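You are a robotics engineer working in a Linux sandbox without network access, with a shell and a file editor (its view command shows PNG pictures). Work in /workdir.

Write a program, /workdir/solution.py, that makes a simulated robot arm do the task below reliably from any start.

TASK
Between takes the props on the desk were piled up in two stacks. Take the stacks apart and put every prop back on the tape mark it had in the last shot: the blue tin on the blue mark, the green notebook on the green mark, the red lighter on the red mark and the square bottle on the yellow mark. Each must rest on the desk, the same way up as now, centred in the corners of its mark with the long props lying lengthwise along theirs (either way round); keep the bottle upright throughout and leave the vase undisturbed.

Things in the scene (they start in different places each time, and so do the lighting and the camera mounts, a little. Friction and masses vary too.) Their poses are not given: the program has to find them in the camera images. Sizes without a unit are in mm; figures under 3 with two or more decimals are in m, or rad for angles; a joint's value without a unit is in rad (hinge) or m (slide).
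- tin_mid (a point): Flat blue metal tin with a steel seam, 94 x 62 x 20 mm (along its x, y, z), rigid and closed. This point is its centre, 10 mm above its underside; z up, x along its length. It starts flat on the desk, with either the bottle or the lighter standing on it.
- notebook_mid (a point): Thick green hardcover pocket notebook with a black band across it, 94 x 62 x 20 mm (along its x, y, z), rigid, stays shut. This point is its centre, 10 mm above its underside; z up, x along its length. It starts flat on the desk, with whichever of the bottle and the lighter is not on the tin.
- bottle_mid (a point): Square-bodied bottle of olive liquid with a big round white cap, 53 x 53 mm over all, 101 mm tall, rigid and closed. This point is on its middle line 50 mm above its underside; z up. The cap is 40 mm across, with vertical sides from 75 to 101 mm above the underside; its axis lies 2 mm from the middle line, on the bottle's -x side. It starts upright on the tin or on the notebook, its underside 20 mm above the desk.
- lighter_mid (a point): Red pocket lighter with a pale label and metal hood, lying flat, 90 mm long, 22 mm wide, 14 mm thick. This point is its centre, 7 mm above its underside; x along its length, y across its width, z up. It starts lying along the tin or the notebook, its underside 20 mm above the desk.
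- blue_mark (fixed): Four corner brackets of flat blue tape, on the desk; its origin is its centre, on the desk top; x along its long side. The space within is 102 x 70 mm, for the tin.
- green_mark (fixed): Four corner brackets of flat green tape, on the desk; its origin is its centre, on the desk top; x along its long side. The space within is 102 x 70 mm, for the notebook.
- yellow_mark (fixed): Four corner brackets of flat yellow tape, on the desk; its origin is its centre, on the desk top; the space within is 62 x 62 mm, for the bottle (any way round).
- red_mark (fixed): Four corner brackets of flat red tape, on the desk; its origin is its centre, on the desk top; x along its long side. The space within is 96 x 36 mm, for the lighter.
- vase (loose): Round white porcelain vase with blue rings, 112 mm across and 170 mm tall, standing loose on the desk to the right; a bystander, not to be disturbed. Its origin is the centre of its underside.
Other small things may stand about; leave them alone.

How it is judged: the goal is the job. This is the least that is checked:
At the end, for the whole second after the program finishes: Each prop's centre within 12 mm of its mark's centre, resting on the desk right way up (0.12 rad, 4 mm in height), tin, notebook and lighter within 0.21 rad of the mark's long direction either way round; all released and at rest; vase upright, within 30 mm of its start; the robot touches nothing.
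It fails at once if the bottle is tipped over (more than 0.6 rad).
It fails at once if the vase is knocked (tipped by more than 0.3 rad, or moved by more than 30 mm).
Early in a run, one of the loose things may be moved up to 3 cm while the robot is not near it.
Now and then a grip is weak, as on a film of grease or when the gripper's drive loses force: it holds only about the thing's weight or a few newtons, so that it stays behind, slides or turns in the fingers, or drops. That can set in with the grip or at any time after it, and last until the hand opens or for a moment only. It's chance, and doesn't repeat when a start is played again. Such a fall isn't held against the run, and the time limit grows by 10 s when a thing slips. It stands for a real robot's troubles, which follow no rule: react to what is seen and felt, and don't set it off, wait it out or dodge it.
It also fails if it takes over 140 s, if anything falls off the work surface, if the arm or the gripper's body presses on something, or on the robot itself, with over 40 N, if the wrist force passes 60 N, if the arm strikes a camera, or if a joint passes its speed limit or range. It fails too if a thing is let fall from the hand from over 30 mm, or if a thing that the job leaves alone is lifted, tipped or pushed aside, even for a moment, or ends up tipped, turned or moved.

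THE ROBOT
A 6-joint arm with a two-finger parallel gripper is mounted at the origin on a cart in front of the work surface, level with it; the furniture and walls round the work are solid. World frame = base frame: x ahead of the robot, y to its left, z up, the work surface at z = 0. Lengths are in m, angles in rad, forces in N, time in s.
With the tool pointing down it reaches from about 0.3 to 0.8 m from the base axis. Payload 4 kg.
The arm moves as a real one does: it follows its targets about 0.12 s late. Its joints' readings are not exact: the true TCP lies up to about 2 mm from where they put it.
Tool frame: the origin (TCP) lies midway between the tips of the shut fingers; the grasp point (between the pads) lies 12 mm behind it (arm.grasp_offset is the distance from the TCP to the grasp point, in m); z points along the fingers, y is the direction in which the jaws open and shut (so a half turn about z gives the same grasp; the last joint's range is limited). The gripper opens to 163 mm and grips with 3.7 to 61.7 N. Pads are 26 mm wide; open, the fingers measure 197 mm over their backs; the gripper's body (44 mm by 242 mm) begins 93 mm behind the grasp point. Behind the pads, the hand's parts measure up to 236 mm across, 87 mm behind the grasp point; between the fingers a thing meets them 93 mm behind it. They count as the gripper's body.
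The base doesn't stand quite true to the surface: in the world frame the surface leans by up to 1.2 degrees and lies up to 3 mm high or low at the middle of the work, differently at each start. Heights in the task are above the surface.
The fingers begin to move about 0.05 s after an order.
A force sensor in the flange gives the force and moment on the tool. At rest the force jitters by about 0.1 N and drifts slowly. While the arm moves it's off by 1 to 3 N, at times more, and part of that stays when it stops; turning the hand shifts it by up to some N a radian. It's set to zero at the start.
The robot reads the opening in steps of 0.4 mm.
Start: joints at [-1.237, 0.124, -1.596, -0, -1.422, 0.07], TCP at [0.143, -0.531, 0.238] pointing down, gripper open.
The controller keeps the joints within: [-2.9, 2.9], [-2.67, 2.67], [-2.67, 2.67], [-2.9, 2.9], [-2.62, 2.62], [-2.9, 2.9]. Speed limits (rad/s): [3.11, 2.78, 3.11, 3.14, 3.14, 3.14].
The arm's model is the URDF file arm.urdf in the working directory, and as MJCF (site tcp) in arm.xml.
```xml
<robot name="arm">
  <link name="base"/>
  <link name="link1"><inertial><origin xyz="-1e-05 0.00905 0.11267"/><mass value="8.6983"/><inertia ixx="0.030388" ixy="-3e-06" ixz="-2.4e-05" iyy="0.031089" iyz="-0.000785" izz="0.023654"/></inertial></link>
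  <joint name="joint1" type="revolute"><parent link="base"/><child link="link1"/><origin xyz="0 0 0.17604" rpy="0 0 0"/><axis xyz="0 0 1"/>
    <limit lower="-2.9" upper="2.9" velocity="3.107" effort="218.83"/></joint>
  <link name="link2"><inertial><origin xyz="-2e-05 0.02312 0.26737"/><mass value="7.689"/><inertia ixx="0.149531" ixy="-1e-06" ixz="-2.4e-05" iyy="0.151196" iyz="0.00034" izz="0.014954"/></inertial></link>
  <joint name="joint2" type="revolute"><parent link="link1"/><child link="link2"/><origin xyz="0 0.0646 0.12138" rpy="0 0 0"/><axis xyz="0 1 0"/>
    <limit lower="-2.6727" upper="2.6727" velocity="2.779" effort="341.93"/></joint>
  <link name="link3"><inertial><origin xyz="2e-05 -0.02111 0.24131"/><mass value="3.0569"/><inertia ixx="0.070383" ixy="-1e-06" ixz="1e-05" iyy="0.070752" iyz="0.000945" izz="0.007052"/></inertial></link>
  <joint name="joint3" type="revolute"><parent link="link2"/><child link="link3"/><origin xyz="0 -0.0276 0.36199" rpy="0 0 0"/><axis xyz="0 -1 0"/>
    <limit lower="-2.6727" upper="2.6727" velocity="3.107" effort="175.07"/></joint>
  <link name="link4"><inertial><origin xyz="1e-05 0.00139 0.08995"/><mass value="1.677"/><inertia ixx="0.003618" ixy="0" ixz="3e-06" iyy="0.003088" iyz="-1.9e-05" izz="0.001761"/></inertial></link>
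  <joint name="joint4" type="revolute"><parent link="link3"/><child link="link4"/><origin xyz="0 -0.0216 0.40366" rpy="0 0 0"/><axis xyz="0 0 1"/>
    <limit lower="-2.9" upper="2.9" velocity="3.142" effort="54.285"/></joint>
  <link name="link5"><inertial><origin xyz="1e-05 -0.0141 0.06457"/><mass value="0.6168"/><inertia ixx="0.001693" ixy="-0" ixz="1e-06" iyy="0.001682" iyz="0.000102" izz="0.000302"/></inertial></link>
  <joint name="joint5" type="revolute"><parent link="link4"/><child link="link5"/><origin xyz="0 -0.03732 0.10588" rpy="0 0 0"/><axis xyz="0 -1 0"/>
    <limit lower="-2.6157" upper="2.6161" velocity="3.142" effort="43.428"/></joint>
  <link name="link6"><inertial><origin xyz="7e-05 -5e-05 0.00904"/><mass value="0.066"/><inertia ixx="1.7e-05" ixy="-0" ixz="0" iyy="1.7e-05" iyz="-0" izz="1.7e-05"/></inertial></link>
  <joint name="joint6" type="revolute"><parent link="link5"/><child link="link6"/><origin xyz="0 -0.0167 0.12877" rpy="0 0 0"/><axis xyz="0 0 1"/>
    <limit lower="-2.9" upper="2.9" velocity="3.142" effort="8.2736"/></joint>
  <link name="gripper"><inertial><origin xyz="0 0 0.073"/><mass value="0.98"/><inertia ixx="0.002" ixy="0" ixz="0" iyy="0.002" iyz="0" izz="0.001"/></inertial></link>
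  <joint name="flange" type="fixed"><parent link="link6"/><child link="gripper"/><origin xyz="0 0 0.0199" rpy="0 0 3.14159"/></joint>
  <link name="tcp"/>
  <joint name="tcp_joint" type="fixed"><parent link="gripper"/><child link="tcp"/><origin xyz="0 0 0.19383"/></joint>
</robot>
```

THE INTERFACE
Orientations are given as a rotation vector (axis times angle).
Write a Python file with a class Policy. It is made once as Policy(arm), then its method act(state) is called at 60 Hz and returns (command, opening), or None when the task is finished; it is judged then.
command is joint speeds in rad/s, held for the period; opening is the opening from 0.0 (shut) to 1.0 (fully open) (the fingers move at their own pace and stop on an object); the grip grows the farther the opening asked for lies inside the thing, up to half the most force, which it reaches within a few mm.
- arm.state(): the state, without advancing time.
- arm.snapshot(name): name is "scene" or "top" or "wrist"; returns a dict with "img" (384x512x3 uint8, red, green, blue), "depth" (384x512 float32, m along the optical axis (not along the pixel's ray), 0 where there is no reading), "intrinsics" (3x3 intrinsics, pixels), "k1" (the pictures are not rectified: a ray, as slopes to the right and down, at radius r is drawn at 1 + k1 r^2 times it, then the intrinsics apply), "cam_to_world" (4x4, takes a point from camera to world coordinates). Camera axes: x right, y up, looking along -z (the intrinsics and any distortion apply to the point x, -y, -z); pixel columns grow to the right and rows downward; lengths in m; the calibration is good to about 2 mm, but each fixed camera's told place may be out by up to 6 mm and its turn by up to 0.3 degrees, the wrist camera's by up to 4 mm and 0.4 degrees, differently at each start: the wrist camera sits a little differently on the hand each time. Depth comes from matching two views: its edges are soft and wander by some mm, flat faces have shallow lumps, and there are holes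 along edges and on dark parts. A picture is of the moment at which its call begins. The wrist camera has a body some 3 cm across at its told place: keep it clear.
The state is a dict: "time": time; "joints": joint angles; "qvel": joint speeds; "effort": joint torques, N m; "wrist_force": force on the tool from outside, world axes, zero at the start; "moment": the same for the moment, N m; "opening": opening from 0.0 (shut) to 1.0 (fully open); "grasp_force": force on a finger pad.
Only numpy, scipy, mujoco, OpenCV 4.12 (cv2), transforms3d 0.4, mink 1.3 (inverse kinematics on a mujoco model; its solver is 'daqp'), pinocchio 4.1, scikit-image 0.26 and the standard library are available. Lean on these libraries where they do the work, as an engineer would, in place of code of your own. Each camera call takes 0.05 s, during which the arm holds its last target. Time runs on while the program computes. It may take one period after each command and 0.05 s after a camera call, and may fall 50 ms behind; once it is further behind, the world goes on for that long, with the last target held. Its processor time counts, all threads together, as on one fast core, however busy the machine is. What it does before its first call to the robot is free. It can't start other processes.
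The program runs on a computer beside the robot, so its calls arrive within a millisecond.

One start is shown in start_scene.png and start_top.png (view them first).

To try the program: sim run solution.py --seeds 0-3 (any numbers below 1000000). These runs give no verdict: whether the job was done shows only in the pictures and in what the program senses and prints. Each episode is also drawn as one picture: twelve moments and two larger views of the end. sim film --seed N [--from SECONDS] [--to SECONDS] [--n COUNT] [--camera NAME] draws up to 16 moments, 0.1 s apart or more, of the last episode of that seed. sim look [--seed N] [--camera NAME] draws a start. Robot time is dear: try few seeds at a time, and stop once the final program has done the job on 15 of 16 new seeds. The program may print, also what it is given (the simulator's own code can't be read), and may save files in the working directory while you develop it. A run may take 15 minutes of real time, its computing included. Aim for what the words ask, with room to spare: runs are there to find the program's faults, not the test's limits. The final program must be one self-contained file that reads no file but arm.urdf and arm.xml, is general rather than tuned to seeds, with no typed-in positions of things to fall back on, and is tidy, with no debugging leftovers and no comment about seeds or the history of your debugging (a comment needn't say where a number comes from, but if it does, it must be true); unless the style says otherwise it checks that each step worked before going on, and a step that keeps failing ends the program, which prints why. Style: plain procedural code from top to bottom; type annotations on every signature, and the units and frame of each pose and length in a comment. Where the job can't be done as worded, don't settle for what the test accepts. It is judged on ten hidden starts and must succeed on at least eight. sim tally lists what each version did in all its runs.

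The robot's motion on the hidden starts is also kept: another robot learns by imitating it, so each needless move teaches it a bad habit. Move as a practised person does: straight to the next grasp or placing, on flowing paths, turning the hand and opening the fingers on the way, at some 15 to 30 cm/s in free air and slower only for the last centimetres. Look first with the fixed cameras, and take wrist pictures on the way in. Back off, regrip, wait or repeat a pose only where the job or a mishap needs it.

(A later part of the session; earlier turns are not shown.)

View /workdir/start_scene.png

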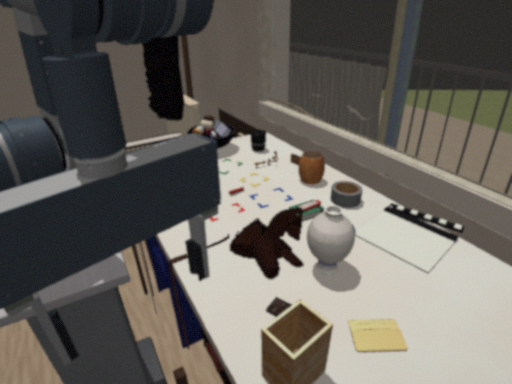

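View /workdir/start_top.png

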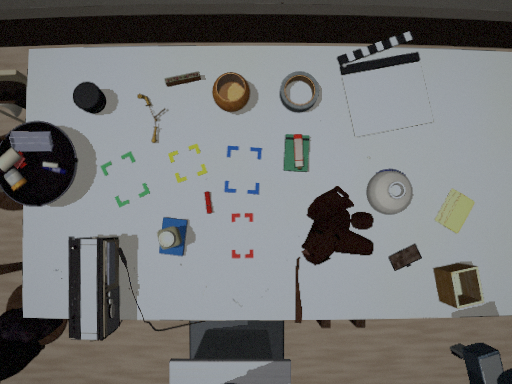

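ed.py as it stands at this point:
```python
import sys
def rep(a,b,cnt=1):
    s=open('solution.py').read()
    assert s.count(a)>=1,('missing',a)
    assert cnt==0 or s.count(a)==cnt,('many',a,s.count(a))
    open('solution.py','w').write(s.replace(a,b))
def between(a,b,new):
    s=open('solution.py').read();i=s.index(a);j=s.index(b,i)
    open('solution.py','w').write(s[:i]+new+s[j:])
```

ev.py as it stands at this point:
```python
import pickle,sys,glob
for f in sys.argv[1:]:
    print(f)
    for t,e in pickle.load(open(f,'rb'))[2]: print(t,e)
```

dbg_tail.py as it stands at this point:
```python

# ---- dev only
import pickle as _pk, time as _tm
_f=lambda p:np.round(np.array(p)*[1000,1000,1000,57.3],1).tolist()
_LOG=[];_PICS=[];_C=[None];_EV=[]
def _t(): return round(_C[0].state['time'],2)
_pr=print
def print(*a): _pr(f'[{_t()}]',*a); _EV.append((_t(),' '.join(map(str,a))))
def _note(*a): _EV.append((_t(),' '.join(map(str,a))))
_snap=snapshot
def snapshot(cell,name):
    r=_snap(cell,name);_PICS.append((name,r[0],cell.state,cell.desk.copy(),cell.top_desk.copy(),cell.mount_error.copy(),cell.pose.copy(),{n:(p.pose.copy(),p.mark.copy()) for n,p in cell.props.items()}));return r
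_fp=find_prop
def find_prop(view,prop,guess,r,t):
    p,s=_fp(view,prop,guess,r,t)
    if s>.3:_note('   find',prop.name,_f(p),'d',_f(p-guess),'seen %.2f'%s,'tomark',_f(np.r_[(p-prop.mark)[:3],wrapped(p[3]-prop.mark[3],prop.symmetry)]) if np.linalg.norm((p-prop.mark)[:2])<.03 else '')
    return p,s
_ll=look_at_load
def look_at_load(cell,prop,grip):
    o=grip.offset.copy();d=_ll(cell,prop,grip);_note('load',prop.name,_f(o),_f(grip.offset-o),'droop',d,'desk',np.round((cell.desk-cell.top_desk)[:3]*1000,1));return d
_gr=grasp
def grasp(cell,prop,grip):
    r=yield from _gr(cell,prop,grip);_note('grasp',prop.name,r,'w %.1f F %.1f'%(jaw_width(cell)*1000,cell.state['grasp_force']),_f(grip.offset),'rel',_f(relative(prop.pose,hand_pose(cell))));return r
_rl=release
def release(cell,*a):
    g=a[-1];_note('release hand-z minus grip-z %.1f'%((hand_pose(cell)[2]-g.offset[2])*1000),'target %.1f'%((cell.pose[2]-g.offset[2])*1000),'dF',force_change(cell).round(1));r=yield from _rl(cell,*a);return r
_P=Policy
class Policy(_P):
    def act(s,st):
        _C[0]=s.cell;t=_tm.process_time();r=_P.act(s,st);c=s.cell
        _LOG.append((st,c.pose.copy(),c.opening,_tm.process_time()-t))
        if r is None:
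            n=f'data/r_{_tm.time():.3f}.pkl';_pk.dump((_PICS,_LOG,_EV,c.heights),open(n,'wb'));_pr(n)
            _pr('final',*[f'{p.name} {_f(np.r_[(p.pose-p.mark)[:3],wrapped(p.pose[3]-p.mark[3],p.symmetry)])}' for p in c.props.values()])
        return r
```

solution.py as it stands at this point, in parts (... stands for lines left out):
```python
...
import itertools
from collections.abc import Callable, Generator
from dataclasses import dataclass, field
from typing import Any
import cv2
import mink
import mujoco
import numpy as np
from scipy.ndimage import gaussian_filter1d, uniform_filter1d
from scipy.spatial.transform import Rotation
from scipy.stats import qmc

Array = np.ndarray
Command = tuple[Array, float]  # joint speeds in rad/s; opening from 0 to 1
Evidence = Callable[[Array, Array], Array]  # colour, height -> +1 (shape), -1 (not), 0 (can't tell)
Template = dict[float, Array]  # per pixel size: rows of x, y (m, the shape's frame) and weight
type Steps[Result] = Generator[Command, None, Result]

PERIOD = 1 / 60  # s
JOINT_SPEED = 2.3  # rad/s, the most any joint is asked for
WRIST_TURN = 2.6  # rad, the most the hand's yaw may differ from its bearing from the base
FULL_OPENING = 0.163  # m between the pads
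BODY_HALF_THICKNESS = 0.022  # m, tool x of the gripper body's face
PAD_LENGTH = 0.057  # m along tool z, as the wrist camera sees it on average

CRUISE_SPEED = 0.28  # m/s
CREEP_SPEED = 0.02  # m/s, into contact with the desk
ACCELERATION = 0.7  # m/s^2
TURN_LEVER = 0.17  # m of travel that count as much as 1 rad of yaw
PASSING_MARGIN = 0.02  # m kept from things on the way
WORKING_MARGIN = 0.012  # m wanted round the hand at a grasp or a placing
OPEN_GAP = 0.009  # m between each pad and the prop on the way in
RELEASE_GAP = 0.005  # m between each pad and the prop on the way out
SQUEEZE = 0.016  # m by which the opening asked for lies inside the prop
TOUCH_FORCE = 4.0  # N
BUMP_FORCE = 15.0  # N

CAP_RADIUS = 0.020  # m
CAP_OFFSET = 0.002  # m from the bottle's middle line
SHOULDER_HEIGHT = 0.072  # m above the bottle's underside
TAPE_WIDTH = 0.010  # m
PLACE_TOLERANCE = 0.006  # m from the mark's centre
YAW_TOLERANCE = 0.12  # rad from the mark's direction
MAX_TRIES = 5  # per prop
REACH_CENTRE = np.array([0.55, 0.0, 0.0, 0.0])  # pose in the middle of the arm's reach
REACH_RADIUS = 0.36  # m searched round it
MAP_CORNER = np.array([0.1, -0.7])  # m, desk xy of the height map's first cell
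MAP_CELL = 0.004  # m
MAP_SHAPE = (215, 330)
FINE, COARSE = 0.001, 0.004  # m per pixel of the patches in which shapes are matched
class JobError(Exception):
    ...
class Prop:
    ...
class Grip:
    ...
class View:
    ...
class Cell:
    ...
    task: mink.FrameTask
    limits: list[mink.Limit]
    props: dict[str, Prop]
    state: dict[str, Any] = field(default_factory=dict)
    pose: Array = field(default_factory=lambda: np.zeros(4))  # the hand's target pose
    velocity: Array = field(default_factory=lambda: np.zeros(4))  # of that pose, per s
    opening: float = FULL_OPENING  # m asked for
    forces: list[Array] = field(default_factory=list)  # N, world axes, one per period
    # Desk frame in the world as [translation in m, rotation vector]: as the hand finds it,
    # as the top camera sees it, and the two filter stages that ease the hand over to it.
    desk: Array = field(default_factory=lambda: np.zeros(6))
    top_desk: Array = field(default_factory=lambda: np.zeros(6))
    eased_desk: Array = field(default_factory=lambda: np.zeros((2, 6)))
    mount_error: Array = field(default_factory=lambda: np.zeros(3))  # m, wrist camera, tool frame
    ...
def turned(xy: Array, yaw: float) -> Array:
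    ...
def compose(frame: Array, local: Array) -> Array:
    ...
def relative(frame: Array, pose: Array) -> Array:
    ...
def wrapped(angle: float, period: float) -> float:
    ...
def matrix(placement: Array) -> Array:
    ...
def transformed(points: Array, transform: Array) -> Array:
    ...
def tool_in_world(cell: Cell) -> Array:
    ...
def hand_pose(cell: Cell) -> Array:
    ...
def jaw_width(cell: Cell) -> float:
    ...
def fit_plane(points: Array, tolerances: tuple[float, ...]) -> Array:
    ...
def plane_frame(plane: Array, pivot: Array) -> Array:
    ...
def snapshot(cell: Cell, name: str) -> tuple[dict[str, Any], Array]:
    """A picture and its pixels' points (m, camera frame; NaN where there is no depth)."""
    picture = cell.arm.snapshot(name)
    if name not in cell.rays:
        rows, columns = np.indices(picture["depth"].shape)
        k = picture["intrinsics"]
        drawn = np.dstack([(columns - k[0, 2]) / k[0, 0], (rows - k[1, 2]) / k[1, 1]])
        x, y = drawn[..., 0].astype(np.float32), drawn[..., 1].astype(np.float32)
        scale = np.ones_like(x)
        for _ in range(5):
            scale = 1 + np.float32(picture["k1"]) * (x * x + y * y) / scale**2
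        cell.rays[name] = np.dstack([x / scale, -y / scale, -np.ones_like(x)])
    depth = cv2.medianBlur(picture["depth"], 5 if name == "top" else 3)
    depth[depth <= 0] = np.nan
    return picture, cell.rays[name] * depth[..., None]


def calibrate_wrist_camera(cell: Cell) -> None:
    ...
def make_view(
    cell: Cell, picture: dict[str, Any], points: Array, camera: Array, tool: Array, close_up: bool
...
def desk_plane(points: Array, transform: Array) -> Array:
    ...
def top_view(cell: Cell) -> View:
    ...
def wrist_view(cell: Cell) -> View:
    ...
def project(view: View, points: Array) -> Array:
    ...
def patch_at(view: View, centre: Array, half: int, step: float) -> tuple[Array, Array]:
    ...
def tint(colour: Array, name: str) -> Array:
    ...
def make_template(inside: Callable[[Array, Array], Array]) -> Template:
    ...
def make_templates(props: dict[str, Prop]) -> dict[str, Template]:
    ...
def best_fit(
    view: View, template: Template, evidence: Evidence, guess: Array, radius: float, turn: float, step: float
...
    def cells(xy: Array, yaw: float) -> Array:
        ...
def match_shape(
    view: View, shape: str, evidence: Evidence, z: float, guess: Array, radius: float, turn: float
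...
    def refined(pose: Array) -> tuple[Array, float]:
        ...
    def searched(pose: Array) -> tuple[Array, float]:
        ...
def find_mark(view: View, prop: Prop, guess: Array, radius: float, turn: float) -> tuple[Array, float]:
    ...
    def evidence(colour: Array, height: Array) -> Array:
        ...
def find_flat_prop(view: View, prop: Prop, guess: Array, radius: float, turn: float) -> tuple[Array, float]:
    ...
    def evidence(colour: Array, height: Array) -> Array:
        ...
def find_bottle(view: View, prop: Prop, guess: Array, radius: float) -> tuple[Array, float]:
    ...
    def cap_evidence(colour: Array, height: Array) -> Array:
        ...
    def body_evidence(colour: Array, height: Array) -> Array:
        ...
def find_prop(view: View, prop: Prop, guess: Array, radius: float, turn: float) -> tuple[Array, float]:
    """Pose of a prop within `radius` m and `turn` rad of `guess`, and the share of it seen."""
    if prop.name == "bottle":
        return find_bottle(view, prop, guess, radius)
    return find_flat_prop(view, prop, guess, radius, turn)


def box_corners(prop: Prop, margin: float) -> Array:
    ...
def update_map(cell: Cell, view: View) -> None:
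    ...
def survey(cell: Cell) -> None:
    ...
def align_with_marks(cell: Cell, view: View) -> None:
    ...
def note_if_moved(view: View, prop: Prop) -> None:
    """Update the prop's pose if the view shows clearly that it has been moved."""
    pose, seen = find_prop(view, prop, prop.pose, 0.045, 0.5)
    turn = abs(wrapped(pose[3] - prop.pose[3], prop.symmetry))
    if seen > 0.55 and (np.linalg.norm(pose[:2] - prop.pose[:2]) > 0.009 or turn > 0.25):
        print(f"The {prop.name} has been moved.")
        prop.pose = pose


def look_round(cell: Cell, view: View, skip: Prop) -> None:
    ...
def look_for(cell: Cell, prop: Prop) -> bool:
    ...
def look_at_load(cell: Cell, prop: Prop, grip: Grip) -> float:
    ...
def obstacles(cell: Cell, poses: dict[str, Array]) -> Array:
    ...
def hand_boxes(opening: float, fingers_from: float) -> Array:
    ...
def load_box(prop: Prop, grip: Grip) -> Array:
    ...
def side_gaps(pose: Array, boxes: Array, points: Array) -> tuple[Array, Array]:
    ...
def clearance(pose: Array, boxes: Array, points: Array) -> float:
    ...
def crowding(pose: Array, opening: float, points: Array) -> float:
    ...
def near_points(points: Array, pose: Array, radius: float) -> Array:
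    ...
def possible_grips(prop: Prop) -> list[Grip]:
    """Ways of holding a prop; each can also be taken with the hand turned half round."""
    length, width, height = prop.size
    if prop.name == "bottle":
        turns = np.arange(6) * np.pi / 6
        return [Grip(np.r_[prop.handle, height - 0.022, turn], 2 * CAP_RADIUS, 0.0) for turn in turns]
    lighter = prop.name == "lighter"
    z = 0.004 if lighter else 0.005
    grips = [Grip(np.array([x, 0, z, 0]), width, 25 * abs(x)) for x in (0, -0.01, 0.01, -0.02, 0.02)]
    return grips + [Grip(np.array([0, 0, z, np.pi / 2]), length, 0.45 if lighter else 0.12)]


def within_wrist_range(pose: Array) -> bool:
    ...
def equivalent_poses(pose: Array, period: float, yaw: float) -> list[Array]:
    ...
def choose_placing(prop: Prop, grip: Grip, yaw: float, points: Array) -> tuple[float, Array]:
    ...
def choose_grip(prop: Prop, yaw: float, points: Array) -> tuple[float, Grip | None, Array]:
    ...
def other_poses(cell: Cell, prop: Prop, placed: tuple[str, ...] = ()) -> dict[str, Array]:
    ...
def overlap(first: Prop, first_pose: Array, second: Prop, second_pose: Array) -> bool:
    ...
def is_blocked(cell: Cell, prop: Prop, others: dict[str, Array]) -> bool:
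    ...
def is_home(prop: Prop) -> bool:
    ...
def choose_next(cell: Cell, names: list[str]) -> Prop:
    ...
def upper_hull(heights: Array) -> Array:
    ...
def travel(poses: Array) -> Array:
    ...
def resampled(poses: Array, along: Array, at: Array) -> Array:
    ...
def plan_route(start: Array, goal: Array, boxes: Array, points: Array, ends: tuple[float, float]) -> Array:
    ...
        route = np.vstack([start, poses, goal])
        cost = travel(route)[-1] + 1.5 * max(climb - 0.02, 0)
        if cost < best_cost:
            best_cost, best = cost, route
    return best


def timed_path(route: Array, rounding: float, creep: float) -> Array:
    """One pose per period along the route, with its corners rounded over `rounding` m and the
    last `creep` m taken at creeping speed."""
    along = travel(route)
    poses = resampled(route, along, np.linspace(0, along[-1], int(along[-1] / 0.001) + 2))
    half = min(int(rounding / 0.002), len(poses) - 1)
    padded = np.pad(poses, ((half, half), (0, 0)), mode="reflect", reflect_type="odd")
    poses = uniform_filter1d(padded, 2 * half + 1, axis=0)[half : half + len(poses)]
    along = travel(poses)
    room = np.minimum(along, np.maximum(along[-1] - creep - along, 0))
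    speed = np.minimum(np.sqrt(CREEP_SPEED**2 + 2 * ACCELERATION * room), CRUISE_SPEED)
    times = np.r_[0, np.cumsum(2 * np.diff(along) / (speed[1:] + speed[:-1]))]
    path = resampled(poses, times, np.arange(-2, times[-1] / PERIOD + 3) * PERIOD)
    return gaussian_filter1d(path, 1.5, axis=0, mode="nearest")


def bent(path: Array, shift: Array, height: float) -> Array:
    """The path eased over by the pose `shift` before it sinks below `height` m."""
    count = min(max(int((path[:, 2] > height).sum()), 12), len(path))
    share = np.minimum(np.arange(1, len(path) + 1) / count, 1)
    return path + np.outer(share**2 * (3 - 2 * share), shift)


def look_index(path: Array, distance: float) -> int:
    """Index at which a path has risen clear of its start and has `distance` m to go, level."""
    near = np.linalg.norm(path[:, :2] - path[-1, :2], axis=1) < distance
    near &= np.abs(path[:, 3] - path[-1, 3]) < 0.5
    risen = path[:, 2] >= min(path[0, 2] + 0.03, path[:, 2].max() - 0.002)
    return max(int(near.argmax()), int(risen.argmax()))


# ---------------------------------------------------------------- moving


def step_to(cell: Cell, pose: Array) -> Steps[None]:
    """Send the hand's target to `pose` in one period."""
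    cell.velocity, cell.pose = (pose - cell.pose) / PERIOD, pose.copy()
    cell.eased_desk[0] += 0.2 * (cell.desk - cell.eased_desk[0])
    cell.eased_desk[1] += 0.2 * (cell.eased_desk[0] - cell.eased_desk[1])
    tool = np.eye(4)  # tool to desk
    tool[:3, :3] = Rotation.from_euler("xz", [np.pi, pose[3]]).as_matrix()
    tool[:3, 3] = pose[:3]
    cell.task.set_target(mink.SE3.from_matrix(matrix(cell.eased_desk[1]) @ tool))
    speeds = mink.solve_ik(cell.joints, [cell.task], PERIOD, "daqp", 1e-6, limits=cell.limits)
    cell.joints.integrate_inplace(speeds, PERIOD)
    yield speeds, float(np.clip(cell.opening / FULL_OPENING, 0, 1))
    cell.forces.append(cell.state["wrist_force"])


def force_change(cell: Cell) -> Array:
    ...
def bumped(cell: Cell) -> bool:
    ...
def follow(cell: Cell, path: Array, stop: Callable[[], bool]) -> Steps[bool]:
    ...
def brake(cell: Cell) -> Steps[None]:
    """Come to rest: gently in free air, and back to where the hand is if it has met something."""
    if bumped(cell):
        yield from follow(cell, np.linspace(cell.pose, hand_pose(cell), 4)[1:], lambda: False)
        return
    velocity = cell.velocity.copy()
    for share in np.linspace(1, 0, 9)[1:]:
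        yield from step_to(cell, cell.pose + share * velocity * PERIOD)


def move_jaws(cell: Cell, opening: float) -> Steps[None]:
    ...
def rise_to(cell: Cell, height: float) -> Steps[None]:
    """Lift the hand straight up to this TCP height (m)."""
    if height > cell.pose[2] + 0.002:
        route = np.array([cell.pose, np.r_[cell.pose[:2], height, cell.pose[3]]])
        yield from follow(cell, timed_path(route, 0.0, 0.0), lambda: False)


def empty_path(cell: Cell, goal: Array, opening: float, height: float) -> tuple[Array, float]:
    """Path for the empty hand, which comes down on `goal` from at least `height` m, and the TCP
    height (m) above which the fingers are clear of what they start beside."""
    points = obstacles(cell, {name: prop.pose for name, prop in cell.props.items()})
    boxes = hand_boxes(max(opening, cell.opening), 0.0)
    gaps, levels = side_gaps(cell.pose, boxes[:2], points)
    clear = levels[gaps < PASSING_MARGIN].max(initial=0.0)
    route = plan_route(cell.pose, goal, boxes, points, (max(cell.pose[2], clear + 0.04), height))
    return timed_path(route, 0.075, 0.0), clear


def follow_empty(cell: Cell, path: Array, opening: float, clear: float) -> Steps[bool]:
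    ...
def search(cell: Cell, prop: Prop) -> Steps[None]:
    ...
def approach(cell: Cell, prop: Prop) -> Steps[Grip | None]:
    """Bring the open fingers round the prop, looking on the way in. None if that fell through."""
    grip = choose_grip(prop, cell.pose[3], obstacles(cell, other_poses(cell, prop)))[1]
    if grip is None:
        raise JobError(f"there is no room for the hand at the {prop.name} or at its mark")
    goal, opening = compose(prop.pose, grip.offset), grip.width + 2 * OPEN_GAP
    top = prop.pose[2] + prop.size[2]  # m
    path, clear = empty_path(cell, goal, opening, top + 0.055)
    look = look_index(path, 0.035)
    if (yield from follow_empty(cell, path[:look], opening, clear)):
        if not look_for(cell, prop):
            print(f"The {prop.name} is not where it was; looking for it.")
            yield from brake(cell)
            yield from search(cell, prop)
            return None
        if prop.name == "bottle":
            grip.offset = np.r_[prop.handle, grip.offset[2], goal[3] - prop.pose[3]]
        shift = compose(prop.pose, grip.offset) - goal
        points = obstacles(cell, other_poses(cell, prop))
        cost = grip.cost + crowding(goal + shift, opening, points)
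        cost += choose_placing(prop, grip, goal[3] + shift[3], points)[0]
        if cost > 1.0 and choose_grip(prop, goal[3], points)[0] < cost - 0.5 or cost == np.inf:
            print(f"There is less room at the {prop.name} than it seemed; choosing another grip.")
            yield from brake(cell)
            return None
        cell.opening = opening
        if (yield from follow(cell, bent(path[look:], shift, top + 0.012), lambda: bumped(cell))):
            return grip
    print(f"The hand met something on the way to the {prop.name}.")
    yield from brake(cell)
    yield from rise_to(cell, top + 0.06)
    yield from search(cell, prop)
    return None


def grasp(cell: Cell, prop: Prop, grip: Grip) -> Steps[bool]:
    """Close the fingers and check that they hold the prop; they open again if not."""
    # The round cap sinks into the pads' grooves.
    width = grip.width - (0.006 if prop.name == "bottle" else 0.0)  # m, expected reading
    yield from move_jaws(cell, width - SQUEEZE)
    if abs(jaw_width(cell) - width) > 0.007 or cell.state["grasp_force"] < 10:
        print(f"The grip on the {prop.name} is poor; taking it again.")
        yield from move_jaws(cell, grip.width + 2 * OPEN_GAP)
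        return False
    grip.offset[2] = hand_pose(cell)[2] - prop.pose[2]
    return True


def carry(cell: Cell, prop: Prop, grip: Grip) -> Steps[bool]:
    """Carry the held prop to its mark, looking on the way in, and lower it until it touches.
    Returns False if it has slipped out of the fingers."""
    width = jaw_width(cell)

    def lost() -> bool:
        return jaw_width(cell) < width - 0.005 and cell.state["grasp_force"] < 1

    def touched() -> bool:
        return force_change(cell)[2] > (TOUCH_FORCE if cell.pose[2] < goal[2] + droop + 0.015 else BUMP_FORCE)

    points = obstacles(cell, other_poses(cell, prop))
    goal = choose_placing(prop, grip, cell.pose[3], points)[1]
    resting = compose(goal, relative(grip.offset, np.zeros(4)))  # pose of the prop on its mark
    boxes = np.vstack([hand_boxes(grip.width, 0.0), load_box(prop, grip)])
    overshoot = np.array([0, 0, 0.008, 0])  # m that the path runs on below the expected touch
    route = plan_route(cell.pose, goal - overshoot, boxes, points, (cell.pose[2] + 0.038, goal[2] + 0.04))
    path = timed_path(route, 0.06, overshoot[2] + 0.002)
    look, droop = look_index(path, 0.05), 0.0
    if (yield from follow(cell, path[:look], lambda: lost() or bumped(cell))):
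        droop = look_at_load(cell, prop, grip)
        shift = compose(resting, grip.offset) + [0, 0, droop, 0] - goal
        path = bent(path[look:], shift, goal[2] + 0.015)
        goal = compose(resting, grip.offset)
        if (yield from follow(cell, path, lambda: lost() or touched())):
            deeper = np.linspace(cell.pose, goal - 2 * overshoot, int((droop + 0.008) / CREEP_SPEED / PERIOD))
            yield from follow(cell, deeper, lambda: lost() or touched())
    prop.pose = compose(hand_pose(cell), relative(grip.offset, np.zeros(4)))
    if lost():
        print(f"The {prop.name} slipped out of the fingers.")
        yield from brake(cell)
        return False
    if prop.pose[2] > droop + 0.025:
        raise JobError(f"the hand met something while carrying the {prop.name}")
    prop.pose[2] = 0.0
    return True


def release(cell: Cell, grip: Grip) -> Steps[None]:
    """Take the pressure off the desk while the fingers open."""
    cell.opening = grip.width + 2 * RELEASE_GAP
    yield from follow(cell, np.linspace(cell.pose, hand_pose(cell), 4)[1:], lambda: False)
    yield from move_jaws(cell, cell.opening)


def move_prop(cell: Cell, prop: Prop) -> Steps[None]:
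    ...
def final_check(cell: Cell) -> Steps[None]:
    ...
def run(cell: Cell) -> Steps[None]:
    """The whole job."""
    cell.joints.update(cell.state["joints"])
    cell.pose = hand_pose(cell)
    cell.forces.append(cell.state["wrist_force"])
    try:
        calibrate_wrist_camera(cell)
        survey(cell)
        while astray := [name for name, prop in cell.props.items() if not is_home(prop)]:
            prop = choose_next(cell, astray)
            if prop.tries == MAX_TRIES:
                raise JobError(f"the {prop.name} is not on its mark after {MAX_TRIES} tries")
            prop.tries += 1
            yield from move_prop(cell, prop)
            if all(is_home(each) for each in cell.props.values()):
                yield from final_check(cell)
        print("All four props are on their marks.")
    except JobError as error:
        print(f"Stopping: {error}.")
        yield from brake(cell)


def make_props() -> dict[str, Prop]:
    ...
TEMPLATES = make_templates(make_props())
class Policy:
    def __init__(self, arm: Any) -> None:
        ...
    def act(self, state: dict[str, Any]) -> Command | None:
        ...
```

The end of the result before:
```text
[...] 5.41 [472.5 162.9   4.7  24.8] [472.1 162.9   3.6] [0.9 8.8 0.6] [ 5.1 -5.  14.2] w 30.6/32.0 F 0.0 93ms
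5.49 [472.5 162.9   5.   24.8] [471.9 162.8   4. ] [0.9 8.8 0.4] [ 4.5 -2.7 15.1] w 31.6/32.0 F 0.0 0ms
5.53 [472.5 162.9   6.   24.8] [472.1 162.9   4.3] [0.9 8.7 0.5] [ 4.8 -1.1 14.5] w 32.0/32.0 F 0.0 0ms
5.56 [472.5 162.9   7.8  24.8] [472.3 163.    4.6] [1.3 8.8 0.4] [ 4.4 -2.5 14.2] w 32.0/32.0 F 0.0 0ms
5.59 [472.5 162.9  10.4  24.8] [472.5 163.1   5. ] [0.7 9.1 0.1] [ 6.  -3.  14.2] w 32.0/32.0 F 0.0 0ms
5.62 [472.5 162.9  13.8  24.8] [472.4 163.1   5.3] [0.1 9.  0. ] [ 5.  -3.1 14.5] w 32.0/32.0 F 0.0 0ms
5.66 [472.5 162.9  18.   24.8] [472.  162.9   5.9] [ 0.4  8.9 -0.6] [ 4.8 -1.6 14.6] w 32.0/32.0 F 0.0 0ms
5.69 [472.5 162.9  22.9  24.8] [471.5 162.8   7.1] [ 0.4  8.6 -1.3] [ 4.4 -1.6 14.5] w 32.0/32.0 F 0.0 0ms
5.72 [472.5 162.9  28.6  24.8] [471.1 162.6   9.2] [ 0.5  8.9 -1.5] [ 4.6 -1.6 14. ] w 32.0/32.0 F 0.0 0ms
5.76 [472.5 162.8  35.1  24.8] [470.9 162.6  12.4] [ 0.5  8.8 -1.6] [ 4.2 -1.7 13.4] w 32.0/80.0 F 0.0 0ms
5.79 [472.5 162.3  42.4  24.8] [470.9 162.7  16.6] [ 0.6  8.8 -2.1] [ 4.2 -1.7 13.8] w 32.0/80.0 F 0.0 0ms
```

```bash
cd /workdir; cat > e.py <<'E'
from ed import *
rep('CREEP_SPEED = 0.02  # m/s, into contact with the desk\n','CREEP_SPEED = 0.015  # m/s, at the very end of a move\nTAPER = 0.15  # s, time constant with which a move slows down to that\n')
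rep('PERIOD = 1 / 60  # s\n','PERIOD = 1 / 60  # s\nLAG = 7  # periods by which the arm follows its targets\n')
rep('TOUCH_FORCE =','SOFT_SQUEEZE = 0.0015  # m, the same for setting it down\nTOUCH_FORCE =')
rep('''    forces: list''','''    targets: list[Array] = field(default_factory=list)  # rad, joint targets, one per period
    trim: Array = field(default_factory=lambda: np.zeros(6))  # rad added to them against friction
    forces: list''')
rep('''    picture = cell.arm.snapshot(name)
''','''    picture = cell.arm.snapshot(name)
    cell.targets += cell.targets[-1:] * 3  # the arm holds its target for three periods
''')
rep('''    yield speeds, float(np''','''    error = np.mean(cell.targets[-LAG - 3 : -LAG + 2], axis=0) - cell.state["joints"]
    slow = np.abs(cell.targets[-1] - cell.targets[-2 * LAG]).max() < 0.06
    trim_speeds = 5 * np.clip(error, -0.004, 0.004) * slow - (0.5 if slow else 4.0) * cell.trim
    cell.trim = cell.trim + trim_speeds * PERIOD
    cell.targets.append(cell.joints.q)
    yield speeds + trim_speeds, float(np''')
rep('''    cell.pose = hand_pose(cell)
    cell.forces''','''    cell.pose = hand_pose(cell)
    cell.targets = [cell.joints.q] * 2 * LAG
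    cell.forces''')
between('def timed_path','    along = travel(route)','''def timed_path(route: Array, rounding: float) -> Array:
    """One pose per period along the route, with its corners rounded over `rounding` m."""
''')
between('    room = np.minimum(along','    times = np.r_','''    left = along[-1] - along
    speed = np.sqrt(CREEP_SPEED**2 + 2 * ACCELERATION * np.minimum(along, left))
    speed = np.minimum(speed, np.minimum(CREEP_SPEED + left / TAPER, CRUISE_SPEED))
''')
rep('timed_path(route, 0.0, 0.0)','timed_path(route, 0.0)');rep('timed_path(route, 0.075, 0.0)','timed_path(route, 0.075)')
between('def look_index','# ---------------------------------------------------------------- moving','''def share_in_sight(pose: Array, opening: float, points: Array) -> float:
    """Share of the points (m, desk frame) that the hand at `pose`, this far open (m), does not
    hide from the wrist camera."""
    rays = np.c_[turned(points[:, :2] - pose[:2], -pose[3]), points[:, 2] - pose[2]] - CAMERA_PLACE
    hidden = np.zeros(len(points), bool)
    for face in (-0.013, 0.013):  # m, hand x of the fingers' sides
        _, y, z = (CAMERA_PLACE + rays * ((face - CAMERA_PLACE[0]) / np.minimum(rays[:, :1], -1e-6))).T
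        hidden |= (z > -0.003) & (np.abs(np.abs(y) - opening / 2 - 0.0085) < 0.012) | (z > 0.1)
    return 1 - hidden.mean()


def best_look(path: Array, prop: Prop, opening: float) -> int:
    """Index on a path to the prop at which to take its picture: as soon as the hand is near and
    hides little of it, and while there is still room to change course."""
    top = prop.pose[2] + prop.size[2]  # m
    xy = np.mgrid[-0.5:0.5:5j, -0.5:0.5:5j].reshape(2, -1).T * prop.size[:2]
    face = np.c_[prop.pose[:2] + turned(xy, prop.pose[3]), np.full(len(xy), top - 0.005)]
    last = int(np.flatnonzero(path[:, 2] > top + 0.04)[-1])
    near = np.linalg.norm(path[:, :2] - path[-1, :2], axis=1) < 0.05
    indices = range(min(int((near & (path[:, 2] > top + 0.04)).argmax()), last), last + 1, 2)
    shares = [min(share_in_sight(path[max(i - LAG, 0)], opening, face), 0.8) for i in indices]
    return indices[int(np.argmax(shares))]


''')
rep('PAD_LENGTH =','CAMERA_PLACE = np.array([0.073, -0.022, 0.173])  # m, wrist camera in the hand frame\nPAD_LENGTH =')
rep('look = look_index(path, 0.035)','look = best_look(path, prop, opening)')
rep('opening, top + 0.055)','opening, top + 0.06)')
rep('''        if prop.name == "bottle":
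            grip.offset =''','''        if is_home(prop):
            yield from brake(cell)
            return None
        if prop.name == "bottle":
            grip.offset =''')
rep('''    # The round cap sinks into the pads' grooves.
    width = grip.width - (0.006 if prop.name == "bottle" else 0.0)  # m, expected reading
    yield from move_jaws(cell, width - SQUEEZE)
    if abs(jaw_width(cell) - width) > 0.007''','''    yield from move_jaws(cell, grip.width - SQUEEZE)
    if abs(jaw_width(cell) - grip.width) > 0.005''')
rep('''> 0.009 or turn''','''> noise or turn''')
rep('''    turn = abs(wrapped(pose[3] - prop''','''    noise = 0.009 if view.close_up else 0.012  # m
    turn = abs(wrapped(pose[3] - prop''')
between('def carry(','def release(','''def is_lost(cell: Cell, width: float) -> bool:
    """Whether the fingers, which held something `width` m wide, have closed on nothing."""
    return jaw_width(cell) < width - 0.001 and cell.state["grasp_force"] < 1


def lower(cell: Cell, path: Array, width: float, height: float) -> Steps[None]:
    """Follow the end of a carry until the prop, `width` m wide, is lost or meets the desk, which
    it should at this TCP height (m)."""
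    creep = path[-1] - np.outer(np.arange(60), [0, 0, CREEP_SPEED * PERIOD, 0])
    for pose in np.vstack([path, creep]):
        landing = pose[2] < height + 0.02
        if landing:
            # A light grip lets the prop give way if it meets the desk early.
            cell.opening = width - SOFT_SQUEEZE
        yield from step_to(cell, pose)
        touched = landing and force_change(cell)[2] > TOUCH_FORCE
        if touched or bumped(cell) or is_lost(cell, width) or hand_pose(cell)[2] < height + 0.0005:
            return


def carry(cell: Cell, prop: Prop, grip: Grip) -> Steps[bool]:
    """Carry the held prop to its mark, looking on the way in, and lower it onto the desk.
    Returns False if it has slipped out of the fingers."""
    width = jaw_width(cell)
    points = obstacles(cell, other_poses(cell, prop))
    goal = choose_placing(prop, grip, cell.pose[3], points)[1]
    turn = goal[3] - grip.offset[3] - prop.mark[3]  # rad, of the prop on its mark
    boxes = np.vstack([hand_boxes(grip.width, 0.0), load_box(prop, grip)])
    path = timed_path(plan_route(cell.pose, goal, boxes, points, (cell.pose[2] + 0.038, goal[2] + 0.04)), 0.06)
    near = np.linalg.norm(path[:, :2] - goal[:2], axis=1) < 0.045
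    look = int((near & (path[:, 2] > goal[2] + 0.03)).argmax())
    droop = 0.0
    if (yield from follow(cell, path[:look], lambda: is_lost(cell, width) or bumped(cell))):
        droop = look_at_load(cell, prop, grip)
        shift = compose(prop.mark + [0, 0, droop, turn], grip.offset) - goal
        yield from lower(cell, bent(path[look:], shift, goal[2] + 0.015), width, goal[2] + shift[2])
    prop.pose = compose(hand_pose(cell), relative(grip.offset, np.zeros(4)))
    if is_lost(cell, width):
        print(f"The {prop.name} slipped out of the fingers.")
        yield from brake(cell)
        return False
    if prop.pose[2] > droop + 0.025:
        raise JobError(f"the hand met something while carrying the {prop.name}")
    prop.pose[2] = 0.0
    return True


''')
rep('''    yield from follow(cell, np.linspace(cell.pose, hand_pose(cell), 4)[1:], lambda: False)
    yield from move_jaws''','''    level = np.r_[cell.pose[:2], max(cell.pose[2], hand_pose(cell)[2]), cell.pose[3]]
    yield from follow(cell, np.linspace(cell.pose, level, 4)[1:], lambda: False)
    yield from move_jaws''')
E
python e.py; sed -i "s/'dF',force_change(cell).round(1))/'dF',force_change(cell).round(1),'F %.1f'%cell.state['grasp_force'],'track',_f(hand_pose(cell)-cell.pose))/" dbg_tail.py
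cat > go.sh <<'E'
mkdir -p old; mv data/r_* old/ 2>/dev/null
cat solution.py dbg_tail.py > dev.py; sim run dev.py --seeds $1
E
sh go.sh 1-3; python ev.py data/r_* | grep -v find
```

```text
seed 1: ran (16.08 s, 0.18 s of it while the program computed)
  peaks (forces smoothed over 0.04 s; joint_speed as a share of its limit): {'wrist_N': 31.15, 'joint_speed': 0.2}
  printed:
    [4.87] The lighter is not square on its mark; placing it again.
    [7.3] The lighter is not square on its mark; placing it again.
    [9.73] The lighter is not square on its mark; placing it again.
    [12.17] The lighter is not square on its mark; placing it again.
    [14.6] The lighter is not square on its mark; placing it again.
    [14.6] Stopping: the lighter is not on its mark after 5 tries.
    data/r_1799218363.330.pkl
    final tin [-222.1, 147.6, 0.0, 20.6] notebook [10.9, -127.4, 0.0, -2.3] lighter [-6.5, -176.4, 19.4, -27.4] bottle [-3.8, 152.5, 20.0, 7.6]
seed 2: ran (16.22 s, 0.33 s of it while the program computed)
  peaks (forces smoothed over 0.04 s; joint_speed as a share of its limit): {'wrist_N': 29.32, 'joint_speed': 0.21}
  printed:
    [4.91] The lighter is not square on its mark; placing it again.
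    [7.39] The lighter is not square on its mark; placing it again.
    [9.82] The lighter is not square on its mark; placing it again.
    [12.26] The lighter is not square on its mark; placing it again.
    [14.74] The lighter is not square on its mark; placing it again.
    [14.74] Stopping: the lighter is not on its mark after 5 tries.
    data/r_1799218364.730.pkl
    final tin [-25.8, 144.9, 0.0, -2.6] notebook [13.2, -144.7, 0.0, -30.4] lighter [-192.9, 8.3, 19.1, -35.8] bottle [-56.6, 433.0, 20.0, -4.1]
seed 3: stopped at 17.66 s: the program stopped with an error, or used up its computing time (17.66 s, 0.17 s of it while the program computed)
  peaks (forces smoothed over 0.04 s; joint_speed as a share of its limit): {'wrist_N': 36.27, 'joint_speed': 0.39}
  printed:
    Traceback (most recent call last):
      File "/workdir/dev.py", line 1233, in act
        _C[0]=s.cell;t=_tm.process_time();r=_P.act(s,st);c=s.cell
                                            ~~~~~~^^^^^^
      File "/workdir/dev.py", line 1203, in act
        return next(self.steps, None)
      File "/workdir/dev.py", line 1169, in run
        yield from move_prop(cell, prop)
      File "/workdir/dev.py", line 1134, in move_prop
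        grip = yield from approach(cell, prop)
               ^^^^^^^^^^^^^^^^^^^^^^^^^^^^^^^
      File "/workdir/dev.py", line 1036, in approach
        look = best_look(path, prop, opening)
      File "/workdir/dev.py", line 908, in best_look
        last = int(np.flatnonzero(path[:, 2] > top + 0.04)[-1])
                   ~~~~~~~~~~~~~~~~~~~~~~~~~~~~~~~~~~~~~~~^^^^
    IndexError: index -1 is out of bounds for axis 0 with size 0
    [15.09] The tin slipped out of the fingers.
    [17.61] The tin is not square on its mark; placing it again.
seed 1 drawn, picture: /workdir/pics/film_11_1.png
seed 2 drawn, picture: /workdir/pics/film_11_2.png
seed 3 drawn, picture: /workdir/pics/film_11_3.png
3 run
data/r_1799218363.330.pkl
3.7 grasp lighter True w 21.4 F 30.9 [0.0, 0.0, 3.7, 0.0] rel [0.8, -0.2, 3.7, -0.1]
3.72 release hand-z minus grip-z 19.2 target 19.6 dF [ 0.3  2.8 14.8] F 30.9 track [0.7, -0.3, -0.3, -0.1]
4.87 The lighter is not square on its mark; placing it again.
6.13 grasp lighter True w 21.4 F 30.9 [0.0, 0.0, 4.8, -0.0] rel [0.8, 0.7, 4.8, 0.1]
6.15 release hand-z minus grip-z 19.3 target 18.6 dF [-5.1  1.3 33.5] F 30.9 track [0.9, 0.7, 0.8, 0.1]
7.3 The lighter is not square on its mark; placing it again.
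8.57 grasp lighter True w 21.4 F 30.8 [0.0, 0.0, 4.5, 0.0] rel [0.7, 0.1, 4.5, 0.0]
8.58 release hand-z minus grip-z 19.3 target 18.8 dF [-4.   0.2 27.4] F 30.9 track [0.7, 0.1, 0.5, 0.0]
9.73 The lighter is not square on its mark; placing it again.
11.0 grasp lighter True w 21.4 F 30.9 [0.0, 0.0, 4.5, -0.0] rel [0.7, 0.9, 4.5, 0.1]
11.02 release hand-z minus grip-z 19.3 target 18.8 dF [-3.7  0.4 26.3] F 30.9 track [0.7, 0.8, 0.5, 0.1]
12.17 The lighter is not square on its mark; placing it again.
13.43 grasp lighter True w 21.4 F 30.9 [0.0, 0.0, 4.4, -0.0] rel [0.6, 0.1, 4.4, 0.0]
13.45 release hand-z minus grip-z 19.3 target 18.9 dF [-3.7 -0.  25.8] F 30.9 track [0.6, 0.1, 0.4, 0.0]
14.6 The lighter is not square on its mark; placing it again.
14.6 Stopping: the lighter is not on its mark after 5 tries.
data/r_1799218364.730.pkl
3.74 grasp lighter True w 21.4 F 30.9 [0.0, 0.0, 4.3, 0.0] rel [0.8, 0.6, 4.3, 0.0]
3.76 release hand-z minus grip-z 19.0 target 18.7 dF [-5.3 -0.3 28.5] F 30.9 track [1.0, 0.3, 0.3, 0.0]
4.91 The lighter is not square on its mark; placing it again.
6.22 grasp lighter True w 21.4 F 30.8 [0.0, 0.0, 4.5, 0.0] rel [0.1, 1.6, 4.5, 0.1]
6.24 release hand-z minus grip-z 19.0 target 18.6 dF [-4.4  1.1 27.4] F 30.8 track [0.6, 1.5, 0.4, 0.1]
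7.39 The lighter is not square on its mark; placing it again.
8.66 grasp lighter True w 21.4 F 30.9 [0.0, 0.0, 4.5, 0.0] rel [0.4, 0.6, 4.5, -0.0]
8.68 release hand-z minus grip-z 19.1 target 18.7 dF [-6.1  0.6 31.6] F 30.9 track [0.6, 0.4, 0.5, -0.0]
9.82 The lighter is not square on its mark; placing it again.
11.09 grasp lighter True w 21.4 F 30.9 [0.0, 0.0, 4.5, -0.0] rel [0.1, 1.3, 4.5, 0.0]
11.11 release hand-z minus grip-z 19.1 target 18.7 dF [-5.6  0.5 30. ] F 30.9 track [0.6, 1.2, 0.4, 0.0]
12.26 The lighter is not square on its mark; placing it again.
13.57 grasp lighter True w 21.4 F 30.9 [0.0, 0.0, 4.5, 0.0] rel [0.3, 0.6, 4.5, -0.0]
13.59 release hand-z minus grip-z 19.1 target 18.6 dF [-6.2  0.7 29.2] F 30.9 track [0.5, 0.5, 0.4, -0.0]
14.74 The lighter is not square on its mark; placing it again.
14.74 Stopping: the lighter is not on its mark after 5 tries.
```

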